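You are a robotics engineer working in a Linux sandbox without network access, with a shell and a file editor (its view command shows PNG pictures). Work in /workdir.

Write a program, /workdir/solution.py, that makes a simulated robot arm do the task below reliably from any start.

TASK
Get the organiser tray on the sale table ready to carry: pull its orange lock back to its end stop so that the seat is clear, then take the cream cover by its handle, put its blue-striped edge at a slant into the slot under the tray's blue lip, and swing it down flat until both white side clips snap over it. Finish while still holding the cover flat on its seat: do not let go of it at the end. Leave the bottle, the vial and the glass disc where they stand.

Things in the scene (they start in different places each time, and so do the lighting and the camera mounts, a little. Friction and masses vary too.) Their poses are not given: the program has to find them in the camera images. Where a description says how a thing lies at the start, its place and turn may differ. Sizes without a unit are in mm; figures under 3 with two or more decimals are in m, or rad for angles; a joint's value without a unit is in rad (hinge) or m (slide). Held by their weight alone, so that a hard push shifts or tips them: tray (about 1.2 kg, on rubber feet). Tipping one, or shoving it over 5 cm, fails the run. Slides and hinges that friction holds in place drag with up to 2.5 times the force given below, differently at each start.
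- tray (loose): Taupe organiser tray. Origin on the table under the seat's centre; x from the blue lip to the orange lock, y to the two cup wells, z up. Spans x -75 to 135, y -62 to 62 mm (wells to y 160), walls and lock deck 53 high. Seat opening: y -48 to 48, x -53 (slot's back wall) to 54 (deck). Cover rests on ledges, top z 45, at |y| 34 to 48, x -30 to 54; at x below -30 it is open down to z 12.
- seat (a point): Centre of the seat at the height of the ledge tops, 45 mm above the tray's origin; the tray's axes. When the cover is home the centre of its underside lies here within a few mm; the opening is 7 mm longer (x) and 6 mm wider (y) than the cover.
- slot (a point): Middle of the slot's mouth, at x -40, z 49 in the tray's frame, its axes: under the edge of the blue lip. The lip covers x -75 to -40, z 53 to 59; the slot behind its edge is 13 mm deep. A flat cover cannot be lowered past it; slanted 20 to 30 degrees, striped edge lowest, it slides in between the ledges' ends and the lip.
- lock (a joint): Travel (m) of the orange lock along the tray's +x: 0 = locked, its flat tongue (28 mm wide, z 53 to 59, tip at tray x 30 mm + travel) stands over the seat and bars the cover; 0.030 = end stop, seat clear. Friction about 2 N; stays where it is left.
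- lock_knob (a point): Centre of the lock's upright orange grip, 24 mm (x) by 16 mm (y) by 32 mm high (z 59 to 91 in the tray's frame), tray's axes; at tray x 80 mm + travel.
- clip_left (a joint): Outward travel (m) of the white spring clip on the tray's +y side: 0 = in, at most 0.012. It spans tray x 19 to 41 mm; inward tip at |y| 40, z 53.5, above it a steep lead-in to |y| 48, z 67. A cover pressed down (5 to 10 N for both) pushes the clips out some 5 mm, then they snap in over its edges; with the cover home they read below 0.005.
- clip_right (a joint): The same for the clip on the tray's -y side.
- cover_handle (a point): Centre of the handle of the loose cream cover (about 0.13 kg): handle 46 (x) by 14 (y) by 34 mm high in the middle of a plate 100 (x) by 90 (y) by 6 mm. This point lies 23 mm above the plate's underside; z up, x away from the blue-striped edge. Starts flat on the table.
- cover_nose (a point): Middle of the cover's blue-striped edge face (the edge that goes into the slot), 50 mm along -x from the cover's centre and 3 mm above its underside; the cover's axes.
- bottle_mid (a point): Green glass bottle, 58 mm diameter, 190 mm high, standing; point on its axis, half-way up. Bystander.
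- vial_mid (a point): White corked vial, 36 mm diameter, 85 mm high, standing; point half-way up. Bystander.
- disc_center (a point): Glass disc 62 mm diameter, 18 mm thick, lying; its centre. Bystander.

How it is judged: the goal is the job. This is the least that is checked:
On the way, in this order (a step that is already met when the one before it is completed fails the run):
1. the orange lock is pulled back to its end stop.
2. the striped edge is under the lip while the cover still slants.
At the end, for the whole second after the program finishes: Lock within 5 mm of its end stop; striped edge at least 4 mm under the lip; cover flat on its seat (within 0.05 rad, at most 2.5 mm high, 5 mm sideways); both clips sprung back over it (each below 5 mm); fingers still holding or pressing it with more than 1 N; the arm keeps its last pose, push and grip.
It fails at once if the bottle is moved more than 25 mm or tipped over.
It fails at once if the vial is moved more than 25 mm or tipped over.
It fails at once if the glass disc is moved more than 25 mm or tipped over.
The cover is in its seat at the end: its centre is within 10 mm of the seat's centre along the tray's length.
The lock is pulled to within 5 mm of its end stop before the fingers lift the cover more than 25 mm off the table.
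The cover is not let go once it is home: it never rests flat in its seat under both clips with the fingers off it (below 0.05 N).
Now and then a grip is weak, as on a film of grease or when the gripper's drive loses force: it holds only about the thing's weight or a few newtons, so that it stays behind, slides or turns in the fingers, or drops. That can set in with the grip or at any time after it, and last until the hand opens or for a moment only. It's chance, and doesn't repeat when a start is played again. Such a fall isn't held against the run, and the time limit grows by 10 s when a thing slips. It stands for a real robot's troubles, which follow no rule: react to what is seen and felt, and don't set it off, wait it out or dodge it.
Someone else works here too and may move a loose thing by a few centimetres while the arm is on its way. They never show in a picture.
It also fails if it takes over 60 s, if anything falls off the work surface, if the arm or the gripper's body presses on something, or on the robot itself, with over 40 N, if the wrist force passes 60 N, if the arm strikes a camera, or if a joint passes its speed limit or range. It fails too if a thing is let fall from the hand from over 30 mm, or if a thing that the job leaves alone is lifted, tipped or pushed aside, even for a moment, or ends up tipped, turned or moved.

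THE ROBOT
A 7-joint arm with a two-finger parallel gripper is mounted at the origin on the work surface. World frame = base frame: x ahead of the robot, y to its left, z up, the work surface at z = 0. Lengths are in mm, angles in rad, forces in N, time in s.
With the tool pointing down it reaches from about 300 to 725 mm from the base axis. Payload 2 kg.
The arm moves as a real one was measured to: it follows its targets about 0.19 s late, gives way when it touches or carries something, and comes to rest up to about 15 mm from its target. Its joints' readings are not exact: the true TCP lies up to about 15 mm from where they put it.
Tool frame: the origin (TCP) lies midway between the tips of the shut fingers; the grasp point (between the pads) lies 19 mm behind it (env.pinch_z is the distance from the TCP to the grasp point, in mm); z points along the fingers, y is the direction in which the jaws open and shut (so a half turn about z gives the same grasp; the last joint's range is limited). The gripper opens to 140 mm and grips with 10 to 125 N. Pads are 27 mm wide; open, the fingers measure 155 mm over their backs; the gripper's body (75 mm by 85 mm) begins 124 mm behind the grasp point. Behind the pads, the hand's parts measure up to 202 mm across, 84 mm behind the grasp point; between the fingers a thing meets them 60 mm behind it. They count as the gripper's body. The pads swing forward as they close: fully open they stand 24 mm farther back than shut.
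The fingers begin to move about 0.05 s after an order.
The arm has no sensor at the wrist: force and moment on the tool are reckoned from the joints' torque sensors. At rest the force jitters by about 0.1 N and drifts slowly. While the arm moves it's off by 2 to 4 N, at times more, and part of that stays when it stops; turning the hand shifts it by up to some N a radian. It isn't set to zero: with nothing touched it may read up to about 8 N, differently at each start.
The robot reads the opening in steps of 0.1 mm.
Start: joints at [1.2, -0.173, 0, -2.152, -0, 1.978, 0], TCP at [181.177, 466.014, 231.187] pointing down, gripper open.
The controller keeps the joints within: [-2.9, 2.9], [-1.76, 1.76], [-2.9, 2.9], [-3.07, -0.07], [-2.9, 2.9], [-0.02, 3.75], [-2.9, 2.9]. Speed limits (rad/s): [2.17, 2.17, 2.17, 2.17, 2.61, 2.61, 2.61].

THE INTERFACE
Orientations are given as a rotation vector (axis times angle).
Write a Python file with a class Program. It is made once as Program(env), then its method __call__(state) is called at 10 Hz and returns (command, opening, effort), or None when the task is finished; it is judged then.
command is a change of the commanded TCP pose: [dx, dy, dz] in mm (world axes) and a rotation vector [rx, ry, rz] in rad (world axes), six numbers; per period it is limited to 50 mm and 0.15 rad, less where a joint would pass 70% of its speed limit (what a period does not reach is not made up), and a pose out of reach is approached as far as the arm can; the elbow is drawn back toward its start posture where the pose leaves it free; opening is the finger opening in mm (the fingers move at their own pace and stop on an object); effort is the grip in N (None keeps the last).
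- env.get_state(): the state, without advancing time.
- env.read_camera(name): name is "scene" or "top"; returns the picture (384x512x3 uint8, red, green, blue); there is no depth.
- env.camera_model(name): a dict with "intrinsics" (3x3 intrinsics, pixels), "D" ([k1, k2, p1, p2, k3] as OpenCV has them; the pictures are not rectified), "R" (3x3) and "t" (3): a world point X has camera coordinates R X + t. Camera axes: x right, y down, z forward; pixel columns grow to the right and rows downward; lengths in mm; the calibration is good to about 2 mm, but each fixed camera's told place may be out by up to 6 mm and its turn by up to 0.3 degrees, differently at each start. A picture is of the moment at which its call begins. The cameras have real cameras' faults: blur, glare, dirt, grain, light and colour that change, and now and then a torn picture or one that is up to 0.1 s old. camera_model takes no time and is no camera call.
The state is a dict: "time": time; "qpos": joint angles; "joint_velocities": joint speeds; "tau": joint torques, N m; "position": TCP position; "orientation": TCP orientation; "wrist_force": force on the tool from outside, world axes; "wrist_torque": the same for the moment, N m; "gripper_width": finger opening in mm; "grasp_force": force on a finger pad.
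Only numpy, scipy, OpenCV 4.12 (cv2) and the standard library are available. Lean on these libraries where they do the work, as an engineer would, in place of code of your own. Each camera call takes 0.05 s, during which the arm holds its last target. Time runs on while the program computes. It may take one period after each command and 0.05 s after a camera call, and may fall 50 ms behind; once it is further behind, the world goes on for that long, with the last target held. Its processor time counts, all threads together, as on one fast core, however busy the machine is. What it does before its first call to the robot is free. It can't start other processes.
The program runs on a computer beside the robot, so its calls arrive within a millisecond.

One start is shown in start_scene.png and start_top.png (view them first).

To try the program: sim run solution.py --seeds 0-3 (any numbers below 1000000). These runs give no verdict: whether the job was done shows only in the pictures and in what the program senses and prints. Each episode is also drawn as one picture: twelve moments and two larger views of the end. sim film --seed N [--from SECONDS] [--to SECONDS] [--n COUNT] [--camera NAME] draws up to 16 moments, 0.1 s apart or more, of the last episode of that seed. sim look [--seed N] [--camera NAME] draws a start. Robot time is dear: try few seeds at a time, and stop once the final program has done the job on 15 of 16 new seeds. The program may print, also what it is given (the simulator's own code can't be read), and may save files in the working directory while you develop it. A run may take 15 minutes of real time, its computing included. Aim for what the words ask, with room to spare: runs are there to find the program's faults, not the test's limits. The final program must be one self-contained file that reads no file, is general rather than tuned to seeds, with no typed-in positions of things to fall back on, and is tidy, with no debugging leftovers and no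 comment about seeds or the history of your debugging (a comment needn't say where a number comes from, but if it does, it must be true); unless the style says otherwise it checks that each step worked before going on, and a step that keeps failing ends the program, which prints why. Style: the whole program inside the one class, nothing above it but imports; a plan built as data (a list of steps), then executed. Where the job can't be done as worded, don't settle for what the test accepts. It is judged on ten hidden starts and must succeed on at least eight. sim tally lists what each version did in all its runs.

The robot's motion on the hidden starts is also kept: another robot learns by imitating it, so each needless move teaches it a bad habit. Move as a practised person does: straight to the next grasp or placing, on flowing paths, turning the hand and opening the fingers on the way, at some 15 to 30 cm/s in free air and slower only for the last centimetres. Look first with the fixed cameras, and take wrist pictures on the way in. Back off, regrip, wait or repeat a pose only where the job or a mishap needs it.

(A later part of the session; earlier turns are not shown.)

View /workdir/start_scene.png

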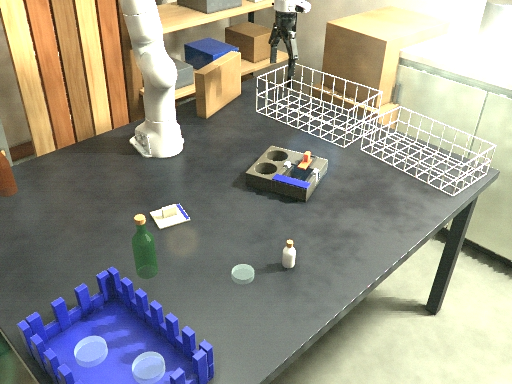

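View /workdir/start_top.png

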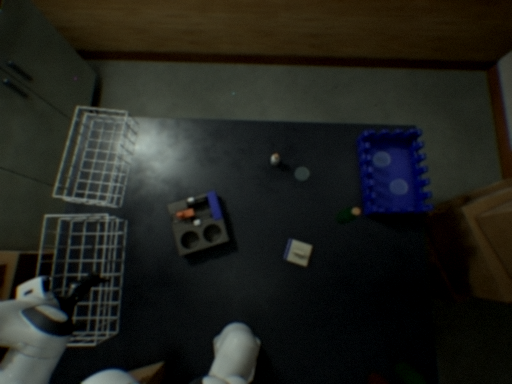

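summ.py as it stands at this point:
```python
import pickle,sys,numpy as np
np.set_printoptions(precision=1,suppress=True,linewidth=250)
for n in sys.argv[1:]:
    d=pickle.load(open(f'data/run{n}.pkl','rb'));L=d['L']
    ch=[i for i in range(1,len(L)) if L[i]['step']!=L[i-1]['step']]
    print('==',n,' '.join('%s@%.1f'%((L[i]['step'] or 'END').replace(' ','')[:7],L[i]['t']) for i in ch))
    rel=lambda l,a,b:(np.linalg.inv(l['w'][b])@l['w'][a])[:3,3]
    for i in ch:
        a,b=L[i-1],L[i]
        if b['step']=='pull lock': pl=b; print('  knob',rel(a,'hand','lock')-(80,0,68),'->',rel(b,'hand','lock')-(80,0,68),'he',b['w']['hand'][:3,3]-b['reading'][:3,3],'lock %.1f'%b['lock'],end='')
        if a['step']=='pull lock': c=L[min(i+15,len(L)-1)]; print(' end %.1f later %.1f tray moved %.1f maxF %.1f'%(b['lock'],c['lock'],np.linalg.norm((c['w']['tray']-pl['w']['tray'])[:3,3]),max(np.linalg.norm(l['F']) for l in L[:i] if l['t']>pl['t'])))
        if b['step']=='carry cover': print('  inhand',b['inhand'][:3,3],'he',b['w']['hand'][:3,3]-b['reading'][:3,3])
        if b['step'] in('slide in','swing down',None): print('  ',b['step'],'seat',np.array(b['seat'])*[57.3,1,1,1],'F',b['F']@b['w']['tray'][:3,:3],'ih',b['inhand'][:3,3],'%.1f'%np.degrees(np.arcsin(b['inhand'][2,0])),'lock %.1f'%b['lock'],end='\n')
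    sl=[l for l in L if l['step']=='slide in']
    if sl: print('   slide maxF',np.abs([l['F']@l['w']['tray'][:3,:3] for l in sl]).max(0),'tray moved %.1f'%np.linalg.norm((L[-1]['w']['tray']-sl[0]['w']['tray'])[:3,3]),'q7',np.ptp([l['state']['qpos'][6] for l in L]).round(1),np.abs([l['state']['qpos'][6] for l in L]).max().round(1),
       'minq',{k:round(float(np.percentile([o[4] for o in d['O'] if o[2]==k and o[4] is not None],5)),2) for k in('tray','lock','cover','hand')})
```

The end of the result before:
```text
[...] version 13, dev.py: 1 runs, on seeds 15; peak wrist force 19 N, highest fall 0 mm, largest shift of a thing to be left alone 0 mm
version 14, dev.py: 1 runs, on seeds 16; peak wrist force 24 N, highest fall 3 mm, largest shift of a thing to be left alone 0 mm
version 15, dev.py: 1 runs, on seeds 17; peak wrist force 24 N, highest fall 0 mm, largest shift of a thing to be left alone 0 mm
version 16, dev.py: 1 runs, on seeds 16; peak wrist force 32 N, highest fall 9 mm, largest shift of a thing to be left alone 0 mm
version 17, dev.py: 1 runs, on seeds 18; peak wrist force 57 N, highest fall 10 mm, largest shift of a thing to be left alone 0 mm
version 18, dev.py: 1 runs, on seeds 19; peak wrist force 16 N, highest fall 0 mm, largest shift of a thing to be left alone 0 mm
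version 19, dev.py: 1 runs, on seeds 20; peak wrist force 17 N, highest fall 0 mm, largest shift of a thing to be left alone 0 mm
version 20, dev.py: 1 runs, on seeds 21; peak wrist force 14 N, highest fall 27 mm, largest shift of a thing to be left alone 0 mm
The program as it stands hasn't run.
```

```bash
cd /workdir && sed -n 257,303p solution.py; ls data pics; cat summ.py; python3 - <<'E'
import pickle
for n in (16,18):
    d=pickle.load(open(f'data/run{n}.pkl','rb'))
    print(n)
    for i,p in enumerate(d['pics']):
        if p['state']['time']>9: print(i,'%.2f'%p['state']['time'],p['cam'],p['step'],p['state']['position'].round() if hasattr(p['state']['position'],'round') else p['state']['position'],'%.0f'%p['state']['gripper_width'],{k:v and round(v,2) for k,v in p.get('q',{}).items()})
E
```

```text
    def paint(self, cam, bodies, window):
        """A picture of bodies in the shades this camera last saw on them, else in their nominal colours."""
        label, _, patches, _ = self.render(cam, bodies, window)
        paints = np.array([self.shades[cam].get(p, self.PAINT[p[1]]) for p in patches], np.float32)
        return cv2.resize(np.take(paints, label, 0), None, fx=1 / self.SUB, fy=1 / self.SUB, interpolation=cv2.INTER_AREA)

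    @staticmethod
    def smooth(image, sigma):
        size = 2 * int(2.5 * sigma + 0.5) + 1
        return cv2.GaussianBlur(image, (size, size), sigma, borderType=cv2.BORDER_REPLICATE).reshape(image.shape)

    def detail(self, image, seen, sigma=3.0):
        """The image less its local mean over the pixels seen: drops glare and shading."""
        seen = seen[..., None]
        return (image - self.smooth(image * seen, sigma) / (self.smooth(seen, sigma) + 1e-4)) * seen

    def compare(self, cam, picture, seen, name, bodies):
        """Linearised match of a rendered body to the picture, with every patch's colour left free.

        Returns information matrix and gradient for a small motion in the body's frame, the share of
        the picture's detail that the model explains (None if the body is hidden), and its patches' shades.
        """
        S, T = self.SUB, bodies[name]
        u0, v0, u1, v1 = window = self.window(cam, name, T, 5)
        h, w = v1 - v0, u1 - u0
        label, near, patches, rays = self.render(cam, bodies, window)
        cell = (np.arange(h * S) // S * w)[:, None] + np.arange(w * S) // S
        n = len(patches)
        share = np.bincount((cell * n + label).ravel(), minlength=h * w * n).astype(np.float32).reshape(h, w, n) / S**2
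        own = np.array([p[0] == name for p in patches])
        body = share @ own.astype(np.float32)
        seen = seen[v0:v1, u0:u1] * (cv2.dilate(body, np.ones((7, 7), np.uint8)) > 0)
        if (body * seen).sum() < 25:
            return np.zeros((6, 6)), np.zeros(6), None, {}
        used = seen.ravel() > 0
        blur = float(np.hypot(self.BLUR[cam], 0.6))
        A = self.detail(self.smooth(share, blur), seen).reshape(-1, n)[used]
        y = self.detail(self.smooth(picture[v0:v1, u0:u1], 0.6), seen).reshape(-1, 3)[used]
        weight = np.ones((len(y), 1), np.float32)
        for _ in range(2):
            gram = (A * weight).T @ A + 0.02 * np.eye(n, dtype=np.float32)
            colours = np.linalg.solve(gram, (A * weight).T @ y)
            miss = y - A @ colours
            square = (miss**2).mean(1, keepdims=True)
            weight = 1 / (1 + square / (6 * np.median(square) + 4))
        # Each of the body's edges changes a pixel by its colour step times its speed across the image.
        M = np.linalg.inv(self.est[cam]) @ T
data:
arm.npy
exp1.pkl
fits.pkl
run1.pkl
run10.pkl
run11.pkl
run12.pkl
run13.pkl
run14.pkl
run15.pkl
run16.pkl
run17.pkl
run18.pkl
run19.pkl
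run2.pkl
run20.pkl
run21.pkl
run3.pkl
run4.pkl
run5.pkl
run6.pkl
run7.pkl
run8.pkl
run9.pkl
s0.pkl
s1.pkl
s10.pkl
s11.pkl
s12.pkl
s13.pkl
s14.pkl
s15.pkl
s16.pkl
s17.pkl
s18.pkl
s19.pkl
s2.pkl
s20.pkl
s21.pkl
s22.pkl
s23.pkl
s3.pkl
s4.pkl
s5.pkl
s6.pkl
s7.pkl
s8.pkl
s9.pkl

pics:
e_scene.png
e_top.png
film_27_1.png
film_28_1.png
film_29_1.png
film_31_2.png
film_31_3.png
film_35_3.png
film_35_4.png
film_35_5.png
film_35_6.png
film_38_4.png
film_38_5.png
film_38_6.png
film_44_10.png
film_44_11.png
film_44_6.png
film_44_7.png
film_44_8.png
film_44_9.png
film_45_12.png
film_46_13.png
film_47_14.png
film_48_15.png
film_49_16.png
film_50_17.png
film_51_16.png
film_52_18.png
film_53_19.png
film_54_20.png
film_55_21.png
look_1.png
look_2.png
look_3.png
p.png
part_0_18.png
sheet_scene0.png
sheet_scene1.png
sheet_top0.png
sheet_top1.png
z.png
z2.png
z3.png
import pickle,sys,numpy as np
np.set_printoptions(precision=1,suppress=True,linewidth=250)
for n in sys.argv[1:]:
    d=pickle.load(open(f'data/run{n}.pkl','rb'));L=d['L']
    ch=[i for i in range(1,len(L)) if L[i]['step']!=L[i-1]['step']]
    print('==',n,' '.join('%s@%.1f'%((L[i]['step'] or 'END').replace(' ','')[:7],L[i]['t']) for i in ch))
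    rel=lambda l,a,b:(np.linalg.inv(l['w'][b])@l['w'][a])[:3,3]
    for i in ch:
        a,b=L[i-1],L[i]
        if b['step']=='pull lock': pl=b; print('  knob',rel(a,'hand','lock')-(80,0,68),'->',rel(b,'hand','lock')-(80,0,68),'he',b['w']['hand'][:3,3]-b['reading'][:3,3],'lock %.1f'%b['lock'],end='')
        if a['step']=='pull lock': c=L[min(i+15,len(L)-1)]; print(' end %.1f later %.1f tray moved %.1f maxF %.1f'%(b['lock'],c['lock'],np.linalg.norm((c['w']['tray']-pl['w']['tray'])[:3,3]),max(np.linalg.norm(l['F']) for l in L[:i] if l['t']>pl['t'])))
        if b['step']=='carry cover': print('  inhand',b['inhand'][:3,3],'he',b['w']['hand'][:3,3]-b['reading'][:3,3])
        if b['step'] in('slide in','swing down',None): print('  ',b['step'],'seat',np.array(b['seat'])*[57.3,1,1,1],'F',b['F']@b['w']['tray'][:3,:3],'ih',b['inhand'][:3,3],'%.1f'%np.degrees(np.arcsin(b['inhand'][2,0])),'lock %.1f'%b['lock'],end='\n')
    sl=[l for l in L if l['step']=='slide in']
    if sl: print('   slide maxF',np.abs([l['F']@l['w']['tray'][:3,:3] for l in sl]).max(0),'tray moved %.1f'%np.linalg.norm((L[-1]['w']['tray']-sl[0]['w']['tray'])[:3,3]),'q7',np.ptp([l['state']['qpos'][6] for l in L]).round(1),np.abs([l['state']['qpos'][6] for l in L]).max().round(1),
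       'minq',{k:round(float(np.percentile([o[4] for o in d['O'] if o[2]==k and o[4] is not None],5)),2) for k in('tray','lock','cover','hand')})
16
48 9.13 top reach cover [ 610. -315.   20.] 54 {'tray': np.float32(0.9), 'lock': np.float32(0.87), 'cover': None}
49 9.28 scene reach cover [ 609. -314.   15.] 54 {'tray': np.float32(0.79), 'lock': np.float32(0.89), 'cover': np.float32(0.75), 'hand': np.float32(0.62)}
50 9.73 scene grip cover [ 609. -316.   14.] 11 {'tray': np.float32(0.79), 'lock': np.float32(0.88), 'cover': np.float32(0.76), 'hand': np.float32(0.55)}
51 9.98 top carry cover [ 609. -316.   15.] 11 {'tray': np.float32(0.91), 'lock': np.float32(0.87), 'cover': None}
52 10.23 scene carry cover [ 610. -318.   33.] 11 {'tray': np.float32(0.79), 'lock': np.float32(0.89), 'cover': np.float32(0.8), 'hand': np.float32(0.21)}
53 10.48 scene carry cover [ 607. -304.   91.] 11 {'tray': np.float32(0.79), 'lock': np.float32(0.89), 'cover': np.float32(0.74), 'hand': np.float32(0.09)}
54 10.73 top carry cover [ 599. -277.  131.] 11 {'tray': np.float32(0.91), 'lock': np.float32(0.88), 'cover': None}
55 10.98 scene carry cover [ 592. -228.  133.] 11 {'tray': np.float32(0.83), 'lock': np.float32(0.88), 'cover': np.float32(0.77), 'hand': np.float32(0.52)}
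56 11.23 scene carry cover [ 582. -171.  134.] 11 {'tray': np.float32(0.81), 'lock': np.float32(0.88), 'cover': np.float32(0.79), 'hand': np.float32(0.61)}
57 11.48 top carry cover [ 570. -116.  146.] 11 {'tray': np.float32(0.92), 'lock': np.float32(0.89), 'cover': None}
58 11.63 scene carry cover [560. -83. 150.] 11 {'tray': np.float32(0.74), 'lock': np.float32(0.9), 'cover': np.float32(0.81), 'hand': np.float32(0.73)}
59 11.78 scene carry cover [552. -54. 149.] 11 {'tray': np.float32(0.77), 'lock': np.float32(0.89), 'cover': np.float32(0.81), 'hand': np.float32(0.81)}
60 11.93 top carry cover [548. -30. 142.] 11 {'tray': np.float32(0.84), 'lock': np.float32(0.81), 'cover': None}
61 12.08 scene carry cover [547. -12. 134.] 11 {'tray': np.float32(0.76), 'lock': np.float32(0.92), 'cover': np.float32(0.87), 'hand': np.float32(0.81)}
62 12.23 scene carry cover [546.  -0. 125.] 11 {'tray': np.float32(0.75), 'lock': np.float32(0.92), 'cover': np.float32(0.86), 'hand': np.float32(0.81)}
63 12.38 top carry cover [544.   6. 118.] 11 {'tray': np.float32(0.87), 'lock': np.float32(0.78), 'cover': None}
64 12.53 scene carry cover [544.   8. 110.] 11 {'tray': np.float32(0.77), 'lock': np.float32(0.92), 'cover': np.float32(0.89), 'hand': np.float32(0.79)}
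65 12.68 scene carry cover [545.   9. 102.] 11 {'tray': np.float32(0.8), 'lock': np.float32(0.92), 'cover': np.float32(0.9), 'hand': np.float32(0.85)}
66 12.83 top carry cover [545.  10.  95.] 11 {'tray': np.float32(0.87), 'lock': np.float32(0.78), 'cover': None}
67 12.98 scene carry cover [545.  11.  91.] 19 {'tray': np.float32(0.69), 'lock': np.float32(0.82), 'cover': np.float32(0.84), 'hand': np.float32(0.81)}
68 13.13 scene carry cover [548.  11.  93.] 20 {'tray': np.float32(0.57), 'lock': np.float32(0.63), 'cover': np.float32(0.78), 'hand': np.float32(0.79)}
69 13.42 top set cover down [553.  11.  97.] 11 {'tray': np.float32(0.89), 'lock': np.float32(0.77), 'cover': None}
70 13.67 scene set cover down [553.   5. 108.] 9 {'tray': np.float32(0.69), 'lock': np.float32(0.92), 'cover': np.float32(0.69), 'hand': np.float32(0.75)}
71 14.22 scene look for cover [568. -67. 147.] 54 {'cover': None}
72 14.47 scene look for cover [563. -63. 135.] 54 {'tray': np.float32(0.52), 'lock': np.float32(0.55), 'cover': np.float32(0.77), 'hand': np.float32(0.74)}
73 14.72 top look for cover [560. -50. 136.] 54 {'tray': np.float32(0.85), 'lock': np.float32(0.82), 'cover': None}
74 14.97 scene look for cover [533.  -5. 154.] 54 {'tray': np.float32(0.5), 'lock': np.float32(0.57), 'cover': np.float32(0.75), 'hand': np.float32(0.79)}
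75 15.22 scene look for cover [486.  58. 182.] 54 {'tray': np.float32(0.5), 'lock': np.float32(0.56), 'cover': np.float32(0.76), 'hand': np.float32(0.57)}
76 15.52 top look for cover [434. 110. 196.] 54 {'tray': np.float32(0.55), 'lock': None, 'cover': np.float32(0.55)}
77 15.77 scene look for cover [401. 161. 206.] 54 {'tray': np.float32(0.52), 'lock': np.float32(0.53), 'cover': np.float32(0.7), 'hand': np.float32(0.24)}
78 16.02 scene look for cover [365. 216. 222.] 54 {'tray': np.float32(0.49), 'lock': np.float32(0.54), 'cover': np.float32(0.72), 'hand': np.float32(0.18)}
79 16.25 top look for cover [330. 257. 236.] 54 {'tray': np.float32(0.54), 'lock': np.float32(0.64), 'cover': np.float32(0.67)}
80 16.50 scene look for cover [299. 299. 251.] 54 {'tray': np.float32(0.5), 'lock': np.float32(0.53), 'cover': np.float32(0.77), 'hand': np.float32(0.22)}
81 16.73 scene look for cover [259. 358. 266.] 54 {'tray': np.float32(0.5), 'lock': np.float32(0.55), 'cover': np.float32(0.75), 'hand': np.float32(0.32)}
82 16.88 top look for cover [243. 382. 271.] 54 {'tray': np.float32(0.56), 'lock': np.float32(0.64), 'cover': np.float32(0.49)}
83 17.03 scene look for cover [221. 412. 274.] 54 {'tray': np.float32(0.49), 'lock': np.float32(0.58), 'cover': np.float32(0.78), 'hand': np.float32(0.4)}
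84 17.27 scene look for cover [198. 448. 273.] 54 {'tray': np.float32(0.5), 'lock': np.float32(0.55), 'cover': np.float32(0.75), 'hand': np.float32(0.4)}
85 17.43 top look for cover [194. 458. 269.] 54 {'tray': np.float32(0.57), 'lock': np.float32(0.66), 'cover': np.float32(0.64)}
86 17.57 scene look for cover [187. 462. 261.] 54 {'tray': np.float32(0.5), 'lock': np.float32(0.54), 'cover': np.float32(0.77), 'hand': np.float32(0.43)}
87 17.82 scene look for cover [184. 463. 254.] 54 {'tray': np.float32(0.5), 'lock': np.float32(0.54), 'cover': np.float32(0.76), 'hand': np.float32(0.36)}
88 17.97 top look for cover [185. 465. 249.] 54 {'tray': np.float32(0.57), 'lock': np.float32(0.65), 'cover': np.float32(0.5)}
89 18.12 scene look for cover [185. 468. 240.] 54 {'tray': np.float32(0.51), 'lock': np.float32(0.54), 'cover': np.float32(0.76), 'hand': np.float32(0.36)}
90 18.27 scene look for cover [185. 468. 233.] 54 {'tray': np.float32(0.5), 'lock': np.float32(0.54), 'cover': np.float32(0.75), 'hand': np.float32(0.28)}
91 18.32 scene look for cover [185. 468. 231.] 54 {}
92 18.37 top look for cover [185. 468. 230.] 54 {'cover': np.float32(0.51)}
93 18.84 top reach cover [185. 467. 231.] 54 {'tray': np.float32(0.7), 'lock': np.float32(0.67), 'cover': np.float32(0.59)}
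94 19.09 scene reach cover [203. 449. 232.] 54 {'tray': np.float32(0.48), 'lock': np.float32(0.54), 'cover': np.float32(0.47), 'hand': np.float32(0.25)}
95 19.32 scene reach cover [237. 412. 233.] 54 {'tray': np.float32(0.49), 'lock': np.float32(0.54), 'cover': np.float32(0.47), 'hand': np.float32(0.1)}
96 19.58 top reach cover [264. 373. 230.] 54 {'tray': np.float32(0.7), 'lock': np.float32(0.68), 'cover': np.float32(0.63)}
97 19.83 scene reach cover [299. 329. 221.] 54 {'tray': np.float32(0.49), 'lock': np.float32(0.55), 'cover': np.float32(0.47), 'hand': np.float32(0.21)}
98 20.09 scene reach cover [341. 271. 206.] 54 {'tray': np.float32(0.49), 'lock': np.float32(0.55), 'cover': np.float32(0.47), 'hand': np.float32(0.38)}
99 20.34 top reach cover [366. 240. 198.] 54 {'tray': np.float32(0.69), 'lock': np.float32(0.66), 'cover': np.float32(0.6)}
100 20.59 scene reach cover [407. 192. 190.] 54 {'tray': np.float32(0.48), 'lock': np.float32(0.53), 'cover': np.float32(0.49), 'hand': np.float32(0.29)}
101 20.85 scene reach cover [448. 132. 167.] 54 {'tray': np.float32(0.48), 'lock': np.float32(0.5), 'cover': np.float32(0.49), 'hand': np.float32(0.65)}
102 21.10 top reach cover [474. 104. 153.] 54 {'tray': np.float32(0.69), 'lock': np.float32(0.61), 'cover': np.float32(0.61)}
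103 21.25 scene reach cover [496.  85. 145.] 54 {'tray': np.float32(0.48), 'lock': np.float32(0.53), 'cover': np.float32(0.42), 'hand': np.float32(0.67)}
104 21.48 scene reach cover [535.  41. 122.] 54 {'tray': np.float32(0.48), 'lock': np.float32(0.54), 'cover': np.float32(0.43), 'hand': np.float32(0.54)}
105 21.73 top reach cover [556.  16.  97.] 54 {'tray': np.float32(0.79), 'lock': None, 'cover': None}
106 21.88 scene reach cover [563.  12.  83.] 54 {'tray': np.float32(0.49), 'lock': np.float32(0.69), 'cover': np.float32(0.54), 'hand': np.float32(0.6)}
107 22.13 scene reach cover [565.  13.  78.] 54 {'tray': np.float32(0.43), 'lock': np.float32(0.67), 'cover': np.float32(0.51), 'hand': np.float32(0.48)}
108 22.38 top reach cover [565.  13.  78.] 54 {'tray': np.float32(0.79), 'lock': None, 'cover': None}
109 22.53 scene reach cover [565.  13.  78.] 54 {'tray': np.float32(0.44), 'lock': np.float32(0.63), 'cover': np.float32(0.51), 'hand': np.float32(0.5)}
110 22.76 scene reach cover [565.  13.  77.] 54 {'tray': np.float32(0.44), 'lock': np.float32(0.64), 'cover': np.float32(0.5), 'hand': np.float32(0.5)}
111 23.31 scene look for cover [566.  13.  76.] 54 {'cover': None}
112 23.56 top look for cover [566.  13.  75.] 54 {'tray': np.float32(0.8), 'lock': None, 'cover': None}
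113 23.81 scene look for cover [566.  13.  78.] 54 {'tray': np.float32(0.55), 'lock': np.float32(0.67), 'cover': np.float32(0.71), 'hand': np.float32(0.51)}
114 24.06 scene look for cover [556.  26.  86.] 54 {'tray': np.float32(0.52), 'lock': np.float32(0.69), 'cover': np.float32(0.72), 'hand': np.float32(0.62)}
115 24.31 top look for cover [517.  92. 133.] 54 {'tray': np.float32(0.43), 'lock': None, 'cover': np.float32(0.51)}
116 24.56 scene look for cover [462. 143. 184.] 54 {'tray': np.float32(0.49), 'lock': np.float32(0.43), 'cover': np.float32(0.58), 'hand': np.float32(0.37)}
< truncated lines 228-457 >
...0.65), 'hand': np.float32(0.55)}
237 40.13 top reach cover [543. 129.  54.] 54 {'tray': np.float32(0.65), 'lock': None, 'cover': None}
238 40.28 scene reach cover [543. 129.  54.] 54 {'tray': np.float32(0.54), 'lock': np.float32(0.66), 'cover': np.float32(0.64), 'hand': np.float32(0.51)}
239 40.43 scene reach cover [543. 129.  54.] 54 {'tray': np.float32(0.59), 'lock': np.float32(0.65), 'cover': np.float32(0.67), 'hand': np.float32(0.5)}
240 40.58 top reach cover [543. 129.  54.] 54 {'tray': np.float32(0.65), 'lock': None, 'cover': None}
241 40.73 scene reach cover [543. 129.  54.] 54 {'tray': np.float32(0.55), 'lock': np.float32(0.66), 'cover': np.float32(0.63), 'hand': np.float32(0.51)}
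242 40.88 scene reach cover [543. 129.  54.] 54 {'tray': np.float32(0.57), 'lock': np.float32(0.7), 'cover': np.float32(0.66), 'hand': np.float32(0.48)}
243 41.03 top reach cover [543. 129.  54.] 54 {'tray': np.float32(0.64), 'lock': None, 'cover': None}
244 41.18 scene reach cover [543. 129.  54.] 54 {'tray': np.float32(0.57), 'lock': np.float32(0.67), 'cover': np.float32(0.69), 'hand': np.float32(0.48)}
245 41.33 scene reach cover [543. 129.  54.] 54 {'tray': np.float32(0.55), 'lock': np.float32(0.67), 'cover': np.float32(0.63), 'hand': np.float32(0.47)}
246 41.48 top reach cover [543. 129.  54.] 54 {'tray': np.float32(0.64), 'lock': None, 'cover': None}
247 41.63 scene reach cover [543. 129.  54.] 54 {'tray': np.float32(0.54), 'lock': np.float32(0.64), 'cover': np.float32(0.64), 'hand': np.float32(0.46)}
248 41.78 scene reach cover [543. 129.  54.] 54 {'tray': np.float32(0.56), 'lock': np.float32(0.63), 'cover': np.float32(0.66), 'hand': np.float32(0.46)}
249 41.93 top reach cover [543. 129.  54.] 54 {'tray': np.float32(0.63), 'lock': None, 'cover': None}
250 42.08 scene reach cover [543. 129.  54.] 54 {'tray': np.float32(0.56), 'lock': np.float32(0.62), 'cover': np.float32(0.65), 'hand': np.float32(0.46)}
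251 42.23 scene reach cover [543. 129.  54.] 54 {'tray': np.float32(0.52), 'lock': np.float32(0.61), 'cover': np.float32(0.61), 'hand': np.float32(0.51)}
252 42.38 top reach cover [543. 129.  54.] 54 {'tray': np.float32(0.63), 'lock': None, 'cover': None}
253 42.53 scene reach cover [543. 129.  54.] 54 {'tray': np.float32(0.57), 'lock': np.float32(0.61), 'cover': np.float32(0.66), 'hand': np.float32(0.47)}
254 42.68 scene reach cover [543. 129.  54.] 54 {'tray': np.float32(0.57), 'lock': np.float32(0.6), 'cover': np.float32(0.67), 'hand': np.float32(0.47)}
255 42.83 top reach cover [543. 128.  54.] 54 {'tray': np.float32(0.64), 'lock': None, 'cover': None}
256 42.98 scene reach cover [543. 128.  54.] 54 {'tray': np.float32(0.52), 'lock': np.float32(0.61), 'cover': np.float32(0.6), 'hand': np.float32(0.49)}
257 43.13 scene reach cover [543. 128.  54.] 54 {'tray': np.float32(0.55), 'lock': np.float32(0.62), 'cover': np.float32(0.65), 'hand': np.float32(0.45)}
258 43.28 top reach cover [543. 128.  54.] 54 {'tray': np.float32(0.63), 'lock': None, 'cover': None}
259 43.43 scene reach cover [543. 128.  54.] 54 {'tray': np.float32(0.58), 'lock': np.float32(0.59), 'cover': np.float32(0.65), 'hand': np.float32(0.51)}
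260 43.58 scene reach cover [543. 128.  54.] 54 {'tray': np.float32(0.52), 'lock': np.float32(0.61), 'cover': np.float32(0.61), 'hand': np.float32(0.48)}
261 43.73 top reach cover [543. 128.  54.] 54 {'tray': np.float32(0.62), 'lock': None, 'cover': None}
262 43.88 scene reach cover [543. 128.  54.] 54 {'tray': np.float32(0.55), 'lock': np.float32(0.67), 'cover': np.float32(0.66), 'hand': np.float32(0.5)}
263 44.03 scene reach cover [543. 128.  54.] 54 {'tray': np.float32(0.55), 'lock': np.float32(0.59), 'cover': np.float32(0.66), 'hand': np.float32(0.52)}
264 44.18 top reach cover [543. 128.  54.] 54 {'tray': np.float32(0.64), 'lock': None, 'cover': None}
265 44.33 scene reach cover [543. 128.  54.] 54 {'tray': np.float32(0.51), 'lock': np.float32(0.65), 'cover': np.float32(0.57), 'hand': np.float32(0.55)}
266 44.48 scene reach cover [543. 128.  54.] 54 {'tray': np.float32(0.54), 'lock': np.float32(0.6), 'cover': np.float32(0.66), 'hand': np.float32(0.45)}
267 44.63 top reach cover [543. 128.  54.] 54 {'tray': np.float32(0.63), 'lock': None, 'cover': None}
268 44.78 scene reach cover [543. 128.  54.] 54 {'tray': np.float32(0.56), 'lock': np.float32(0.67), 'cover': np.float32(0.68), 'hand': np.float32(0.51)}
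269 44.93 scene reach cover [543. 128.  54.] 54 {'tray': np.float32(0.53), 'lock': np.float32(0.67), 'cover': np.float32(0.61), 'hand': np.float32(0.53)}
270 45.08 top reach cover [543. 128.  54.] 54 {'tray': np.float32(0.64), 'lock': None, 'cover': None}
271 45.23 scene reach cover [543. 128.  54.] 54 {'tray': np.float32(0.57), 'lock': np.float32(0.66), 'cover': np.float32(0.68), 'hand': np.float32(0.49)}
272 45.38 scene reach cover [543. 128.  54.] 54 {'tray': np.float32(0.57), 'lock': np.float32(0.64), 'cover': np.float32(0.63), 'hand': np.float32(0.5)}
273 45.53 top reach cover [543. 128.  54.] 54 {'tray': np.float32(0.63), 'lock': None, 'cover': None}
274 45.68 scene reach cover [543. 128.  54.] 54 {'tray': np.float32(0.53), 'lock': np.float32(0.68), 'cover': np.float32(0.59), 'hand': np.float32(0.44)}
275 45.83 scene reach cover [543. 128.  54.] 54 {'tray': np.float32(0.55), 'lock': np.float32(0.68), 'cover': np.float32(0.61), 'hand': np.float32(0.46)}
276 45.98 top reach cover [544. 128.  54.] 54 {'tray': np.float32(0.64), 'lock': None, 'cover': None}
277 46.13 scene reach cover [544. 127.  54.] 54 {'tray': np.float32(0.57), 'lock': np.float32(0.63), 'cover': np.float32(0.62), 'hand': np.float32(0.43)}
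278 46.28 scene reach cover [544. 127.  54.] 54 {'tray': np.float32(0.53), 'lock': np.float32(0.62), 'cover': np.float32(0.58), 'hand': np.float32(0.44)}
279 46.43 top reach cover [544. 127.  54.] 54 {'tray': np.float32(0.64), 'lock': None, 'cover': None}
280 46.58 scene reach cover [544. 127.  54.] 54 {'tray': np.float32(0.54), 'lock': np.float32(0.65), 'cover': np.float32(0.6), 'hand': np.float32(0.41)}
281 46.83 scene reach cover [544. 127.  54.] 54 {'tray': np.float32(0.57), 'lock': np.float32(0.64), 'cover': np.float32(0.62), 'hand': np.float32(0.42)}
282 46.98 top reach cover [544. 127.  54.] 54 {'tray': np.float32(0.64), 'lock': None, 'cover': None}
283 47.13 scene reach cover [544. 127.  55.] 54 {'tray': np.float32(0.55), 'lock': np.float32(0.61), 'cover': np.float32(0.58), 'hand': np.float32(0.45)}
284 47.28 scene reach cover [544. 126.  55.] 54 {'tray': np.float32(0.54), 'lock': np.float32(0.66), 'cover': np.float32(0.58), 'hand': np.float32(0.47)}
285 47.43 top reach cover [544. 126.  55.] 54 {'tray': np.float32(0.65), 'lock': None, 'cover': None}
286 47.58 scene reach cover [544. 126.  55.] 54 {'tray': np.float32(0.57), 'lock': np.float32(0.62), 'cover': np.float32(0.61), 'hand': np.float32(0.42)}
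287 47.73 scene reach cover [544. 126.  55.] 54 {'tray': np.float32(0.56), 'lock': np.float32(0.6), 'cover': np.float32(0.59), 'hand': np.float32(0.43)}
288 47.88 top reach cover [544. 126.  55.] 54 {'tray': np.float32(0.64), 'lock': None, 'cover': None}
289 48.03 scene reach cover [544. 126.  54.] 54 {'tray': np.float32(0.54), 'lock': np.float32(0.59), 'cover': np.float32(0.58), 'hand': np.float32(0.42)}
290 48.18 scene reach cover [544. 126.  54.] 54 {'tray': np.float32(0.54), 'lock': np.float32(0.6), 'cover': np.float32(0.59), 'hand': np.float32(0.4)}
291 48.33 top reach cover [544. 126.  54.] 54 {'tray': np.float32(0.67), 'lock': None, 'cover': None}
292 48.48 scene reach cover [544. 126.  54.] 54 {'tray': np.float32(0.57), 'lock': np.float32(0.61), 'cover': np.float32(0.61), 'hand': np.float32(0.43)}
293 48.63 scene reach cover [544. 126.  54.] 54 {'tray': np.float32(0.53), 'lock': np.float32(0.59), 'cover': np.float32(0.58), 'hand': np.float32(0.43)}
294 48.78 top reach cover [544. 126.  54.] 54 {'tray': np.float32(0.65), 'lock': None, 'cover': None}
295 48.93 scene reach cover [544. 126.  54.] 54 {'tray': np.float32(0.63), 'lock': np.float32(0.54), 'cover': np.float32(0.6), 'hand': np.float32(0.5)}
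296 49.08 scene reach cover [544. 126.  54.] 54 {'tray': np.float32(0.58), 'lock': np.float32(0.57), 'cover': np.float32(0.62), 'hand': np.float32(0.42)}
297 49.23 top reach cover [544. 126.  54.] 54 {'tray': np.float32(0.65), 'lock': None, 'cover': None}
298 49.38 scene reach cover [544. 126.  54.] 54 {'tray': np.float32(0.53), 'lock': np.float32(0.6), 'cover': np.float32(0.59), 'hand': np.float32(0.44)}
299 49.53 scene reach cover [544. 126.  54.] 54 {'tray': np.float32(0.56), 'lock': np.float32(0.65), 'cover': np.float32(0.61), 'hand': np.float32(0.41)}
300 49.68 top reach cover [544. 126.  54.] 54 {'tray': np.float32(0.65), 'lock': None, 'cover': None}
301 49.83 scene reach cover [544. 126.  54.] 54 {'tray': np.float32(0.55), 'lock': np.float32(0.62), 'cover': np.float32(0.6), 'hand': np.float32(0.43)}
302 49.98 scene reach cover [544. 126.  54.] 54 {'tray': np.float32(0.59), 'lock': np.float32(0.59), 'cover': np.float32(0.62), 'hand': np.float32(0.43)}
303 50.13 top reach cover [544. 126.  54.] 54 {'tray': np.float32(0.65), 'lock': None, 'cover': None}
304 50.28 scene reach cover [544. 126.  54.] 54 {'tray': np.float32(0.56), 'lock': np.float32(0.61), 'cover': np.float32(0.6), 'hand': np.float32(0.41)}
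305 50.43 scene reach cover [544. 126.  54.] 54 {'tray': np.float32(0.58), 'lock': np.float32(0.59), 'cover': np.float32(0.62), 'hand': np.float32(0.45)}
306 50.58 top reach cover [544. 126.  54.] 54 {'tray': np.float32(0.68), 'lock': None, 'cover': None}
307 50.73 scene reach cover [544. 126.  54.] 54 {'tray': np.float32(0.54), 'lock': np.float32(0.62), 'cover': np.float32(0.56), 'hand': np.float32(0.46)}
308 50.88 scene reach cover [544. 126.  54.] 54 {'tray': np.float32(0.54), 'lock': np.float32(0.61), 'cover': np.float32(0.57), 'hand': np.float32(0.44)}
309 51.03 top reach cover [544. 125.  54.] 54 {'tray': np.float32(0.68), 'lock': None, 'cover': None}
310 51.18 scene reach cover [544. 125.  54.] 54 {'tray': np.float32(0.59), 'lock': np.float32(0.6), 'cover': np.float32(0.58), 'hand': np.float32(0.43)}
311 51.33 scene reach cover [544. 125.  54.] 54 {'tray': np.float32(0.53), 'lock': np.float32(0.59), 'cover': np.float32(0.55), 'hand': np.float32(0.46)}
312 51.48 top reach cover [545. 125.  54.] 54 {'tray': np.float32(0.69), 'lock': None, 'cover': None}
313 51.63 scene reach cover [545. 125.  54.] 54 {'tray': np.float32(0.57), 'lock': np.float32(0.6), 'cover': np.float32(0.57), 'hand': np.float32(0.43)}
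314 51.78 scene reach cover [545. 125.  54.] 54 {'tray': np.float32(0.58), 'lock': np.float32(0.59), 'cover': np.float32(0.58), 'hand': np.float32(0.43)}
315 51.93 top reach cover [545. 125.  54.] 54 {'tray': np.float32(0.67), 'lock': None, 'cover': None}
316 52.08 scene reach cover [545. 125.  54.] 54 {'tray': np.float32(0.51), 'lock': np.float32(0.57), 'cover': np.float32(0.56), 'hand': np.float32(0.5)}
317 52.23 scene reach cover [545. 125.  54.] 54 {'tray': np.float32(0.54), 'lock': np.float32(0.59), 'cover': None, 'hand': np.float32(0.46)}
318 52.38 top reach cover [545. 125.  54.] 54 {'tray': np.float32(0.68), 'lock': None, 'cover': None}
319 52.53 scene reach cover [545. 125.  54.] 54 {'tray': np.float32(0.57), 'lock': np.float32(0.57), 'cover': np.float32(0.57), 'hand': np.float32(0.43)}
320 52.68 scene reach cover [545. 125.  54.] 54 {'tray': np.float32(0.56), 'lock': np.float32(0.59), 'cover': np.float32(0.56), 'hand': np.float32(0.44)}
321 52.83 top reach cover [545. 125.  54.] 54 {'tray': np.float32(0.68), 'lock': None, 'cover': None}
322 52.98 scene reach cover [545. 125.  54.] 54 {'tray': np.float32(0.55), 'lock': np.float32(0.58), 'cover': None, 'hand': np.float32(0.43)}
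323 53.13 scene reach cover [545. 125.  54.] 54 {'tray': np.float32(0.59), 'lock': np.float32(0.57), 'cover': np.float32(0.58), 'hand': np.float32(0.43)}
324 53.28 top reach cover [545. 125.  54.] 54 {'tray': np.float32(0.7), 'lock': None, 'cover': None}
325 53.43 scene reach cover [545. 125.  54.] 54 {'tray': np.float32(0.54), 'lock': np.float32(0.58), 'cover': None, 'hand': np.float32(0.45)}
326 53.58 scene reach cover [545. 125.  54.] 54 {'tray': np.float32(0.57), 'lock': np.float32(0.58), 'cover': None, 'hand': np.float32(0.4)}
327 53.73 top reach cover [545. 125.  54.] 54 {'tray': np.float32(0.7), 'lock': None, 'cover': None}
328 53.88 scene reach cover [545. 125.  54.] 54 {'tray': np.float32(0.58), 'lock': np.float32(0.6), 'cover': np.float32(0.57), 'hand': np.float32(0.43)}
329 54.03 scene reach cover [545. 125.  54.] 54 {'tray': np.float32(0.54), 'lock': np.float32(0.6), 'cover': np.float32(0.56), 'hand': np.float32(0.45)}
330 54.18 top reach cover [545. 125.  54.] 54 {'tray': np.float32(0.71), 'lock': None, 'cover': None}
331 54.33 scene reach cover [545. 125.  54.] 54 {'tray': np.float32(0.56), 'lock': np.float32(0.59), 'cover': np.float32(0.56), 'hand': np.float32(0.42)}
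332 54.48 scene reach cover [545. 125.  54.] 54 {'tray': np.float32(0.57), 'lock': np.float32(0.59), 'cover': np.float32(0.57), 'hand': np.float32(0.4)}
333 54.63 top reach cover [545. 125.  54.] 54 {'tray': np.float32(0.7), 'lock': None, 'cover': None}
334 54.78 scene reach cover [545. 125.  54.] 54 {'tray': np.float32(0.6), 'lock': np.float32(0.57), 'cover': np.float32(0.59), 'hand': np.float32(0.44)}
335 54.93 scene reach cover [545. 125.  54.] 54 {'tray': np.float32(0.54), 'lock': np.float32(0.59), 'cover': None, 'hand': np.float32(0.43)}
336 55.08 top reach cover [545. 125.  54.] 54 {'tray': np.float32(0.7), 'lock': None, 'cover': None}
337 55.23 scene reach cover [545. 125.  54.] 54 {'tray': np.float32(0.59), 'lock': np.float32(0.59), 'cover': np.float32(0.6), 'hand': np.float32(0.43)}
338 55.38 scene reach cover [545. 125.  54.] 54 {'tray': np.float32(0.53), 'lock': np.float32(0.58), 'cover': np.float32(0.56), 'hand': np.float32(0.46)}
339 55.53 top reach cover [545. 125.  54.] 54 {'tray': np.float32(0.71), 'lock': None, 'cover': None}
340 55.68 scene reach cover [545. 125.  54.] 54 {'tray': np.float32(0.55), 'lock': np.float32(0.59), 'cover': np.float32(0.55), 'hand': np.float32(0.45)}
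341 55.83 scene reach cover [545. 125.  54.] 54 {'tray': np.float32(0.59), 'lock': np.float32(0.58), 'cover': np.float32(0.59), 'hand': np.float32(0.42)}
342 55.98 top reach cover [545. 125.  54.] 54 {'tray': np.float32(0.71), 'lock': None, 'cover': None}
343 56.13 scene reach cover [545. 124.  54.] 54 {'tray': np.float32(0.54), 'lock': np.float32(0.59), 'cover': None, 'hand': np.float32(0.45)}
344 56.28 scene reach cover [545. 124.  54.] 54 {'tray': np.float32(0.54), 'lock': np.float32(0.59), 'cover': None, 'hand': np.float32(0.46)}
345 56.43 top reach cover [545. 124.  54.] 54 {'tray': np.float32(0.71), 'lock': None, 'cover': None}
346 56.58 scene reach cover [545. 124.  54.] 54 {'tray': np.float32(0.58), 'lock': np.float32(0.59), 'cover': np.float32(0.59), 'hand': np.float32(0.41)}
347 56.73 scene reach cover [545. 124.  54.] 54 {}
```

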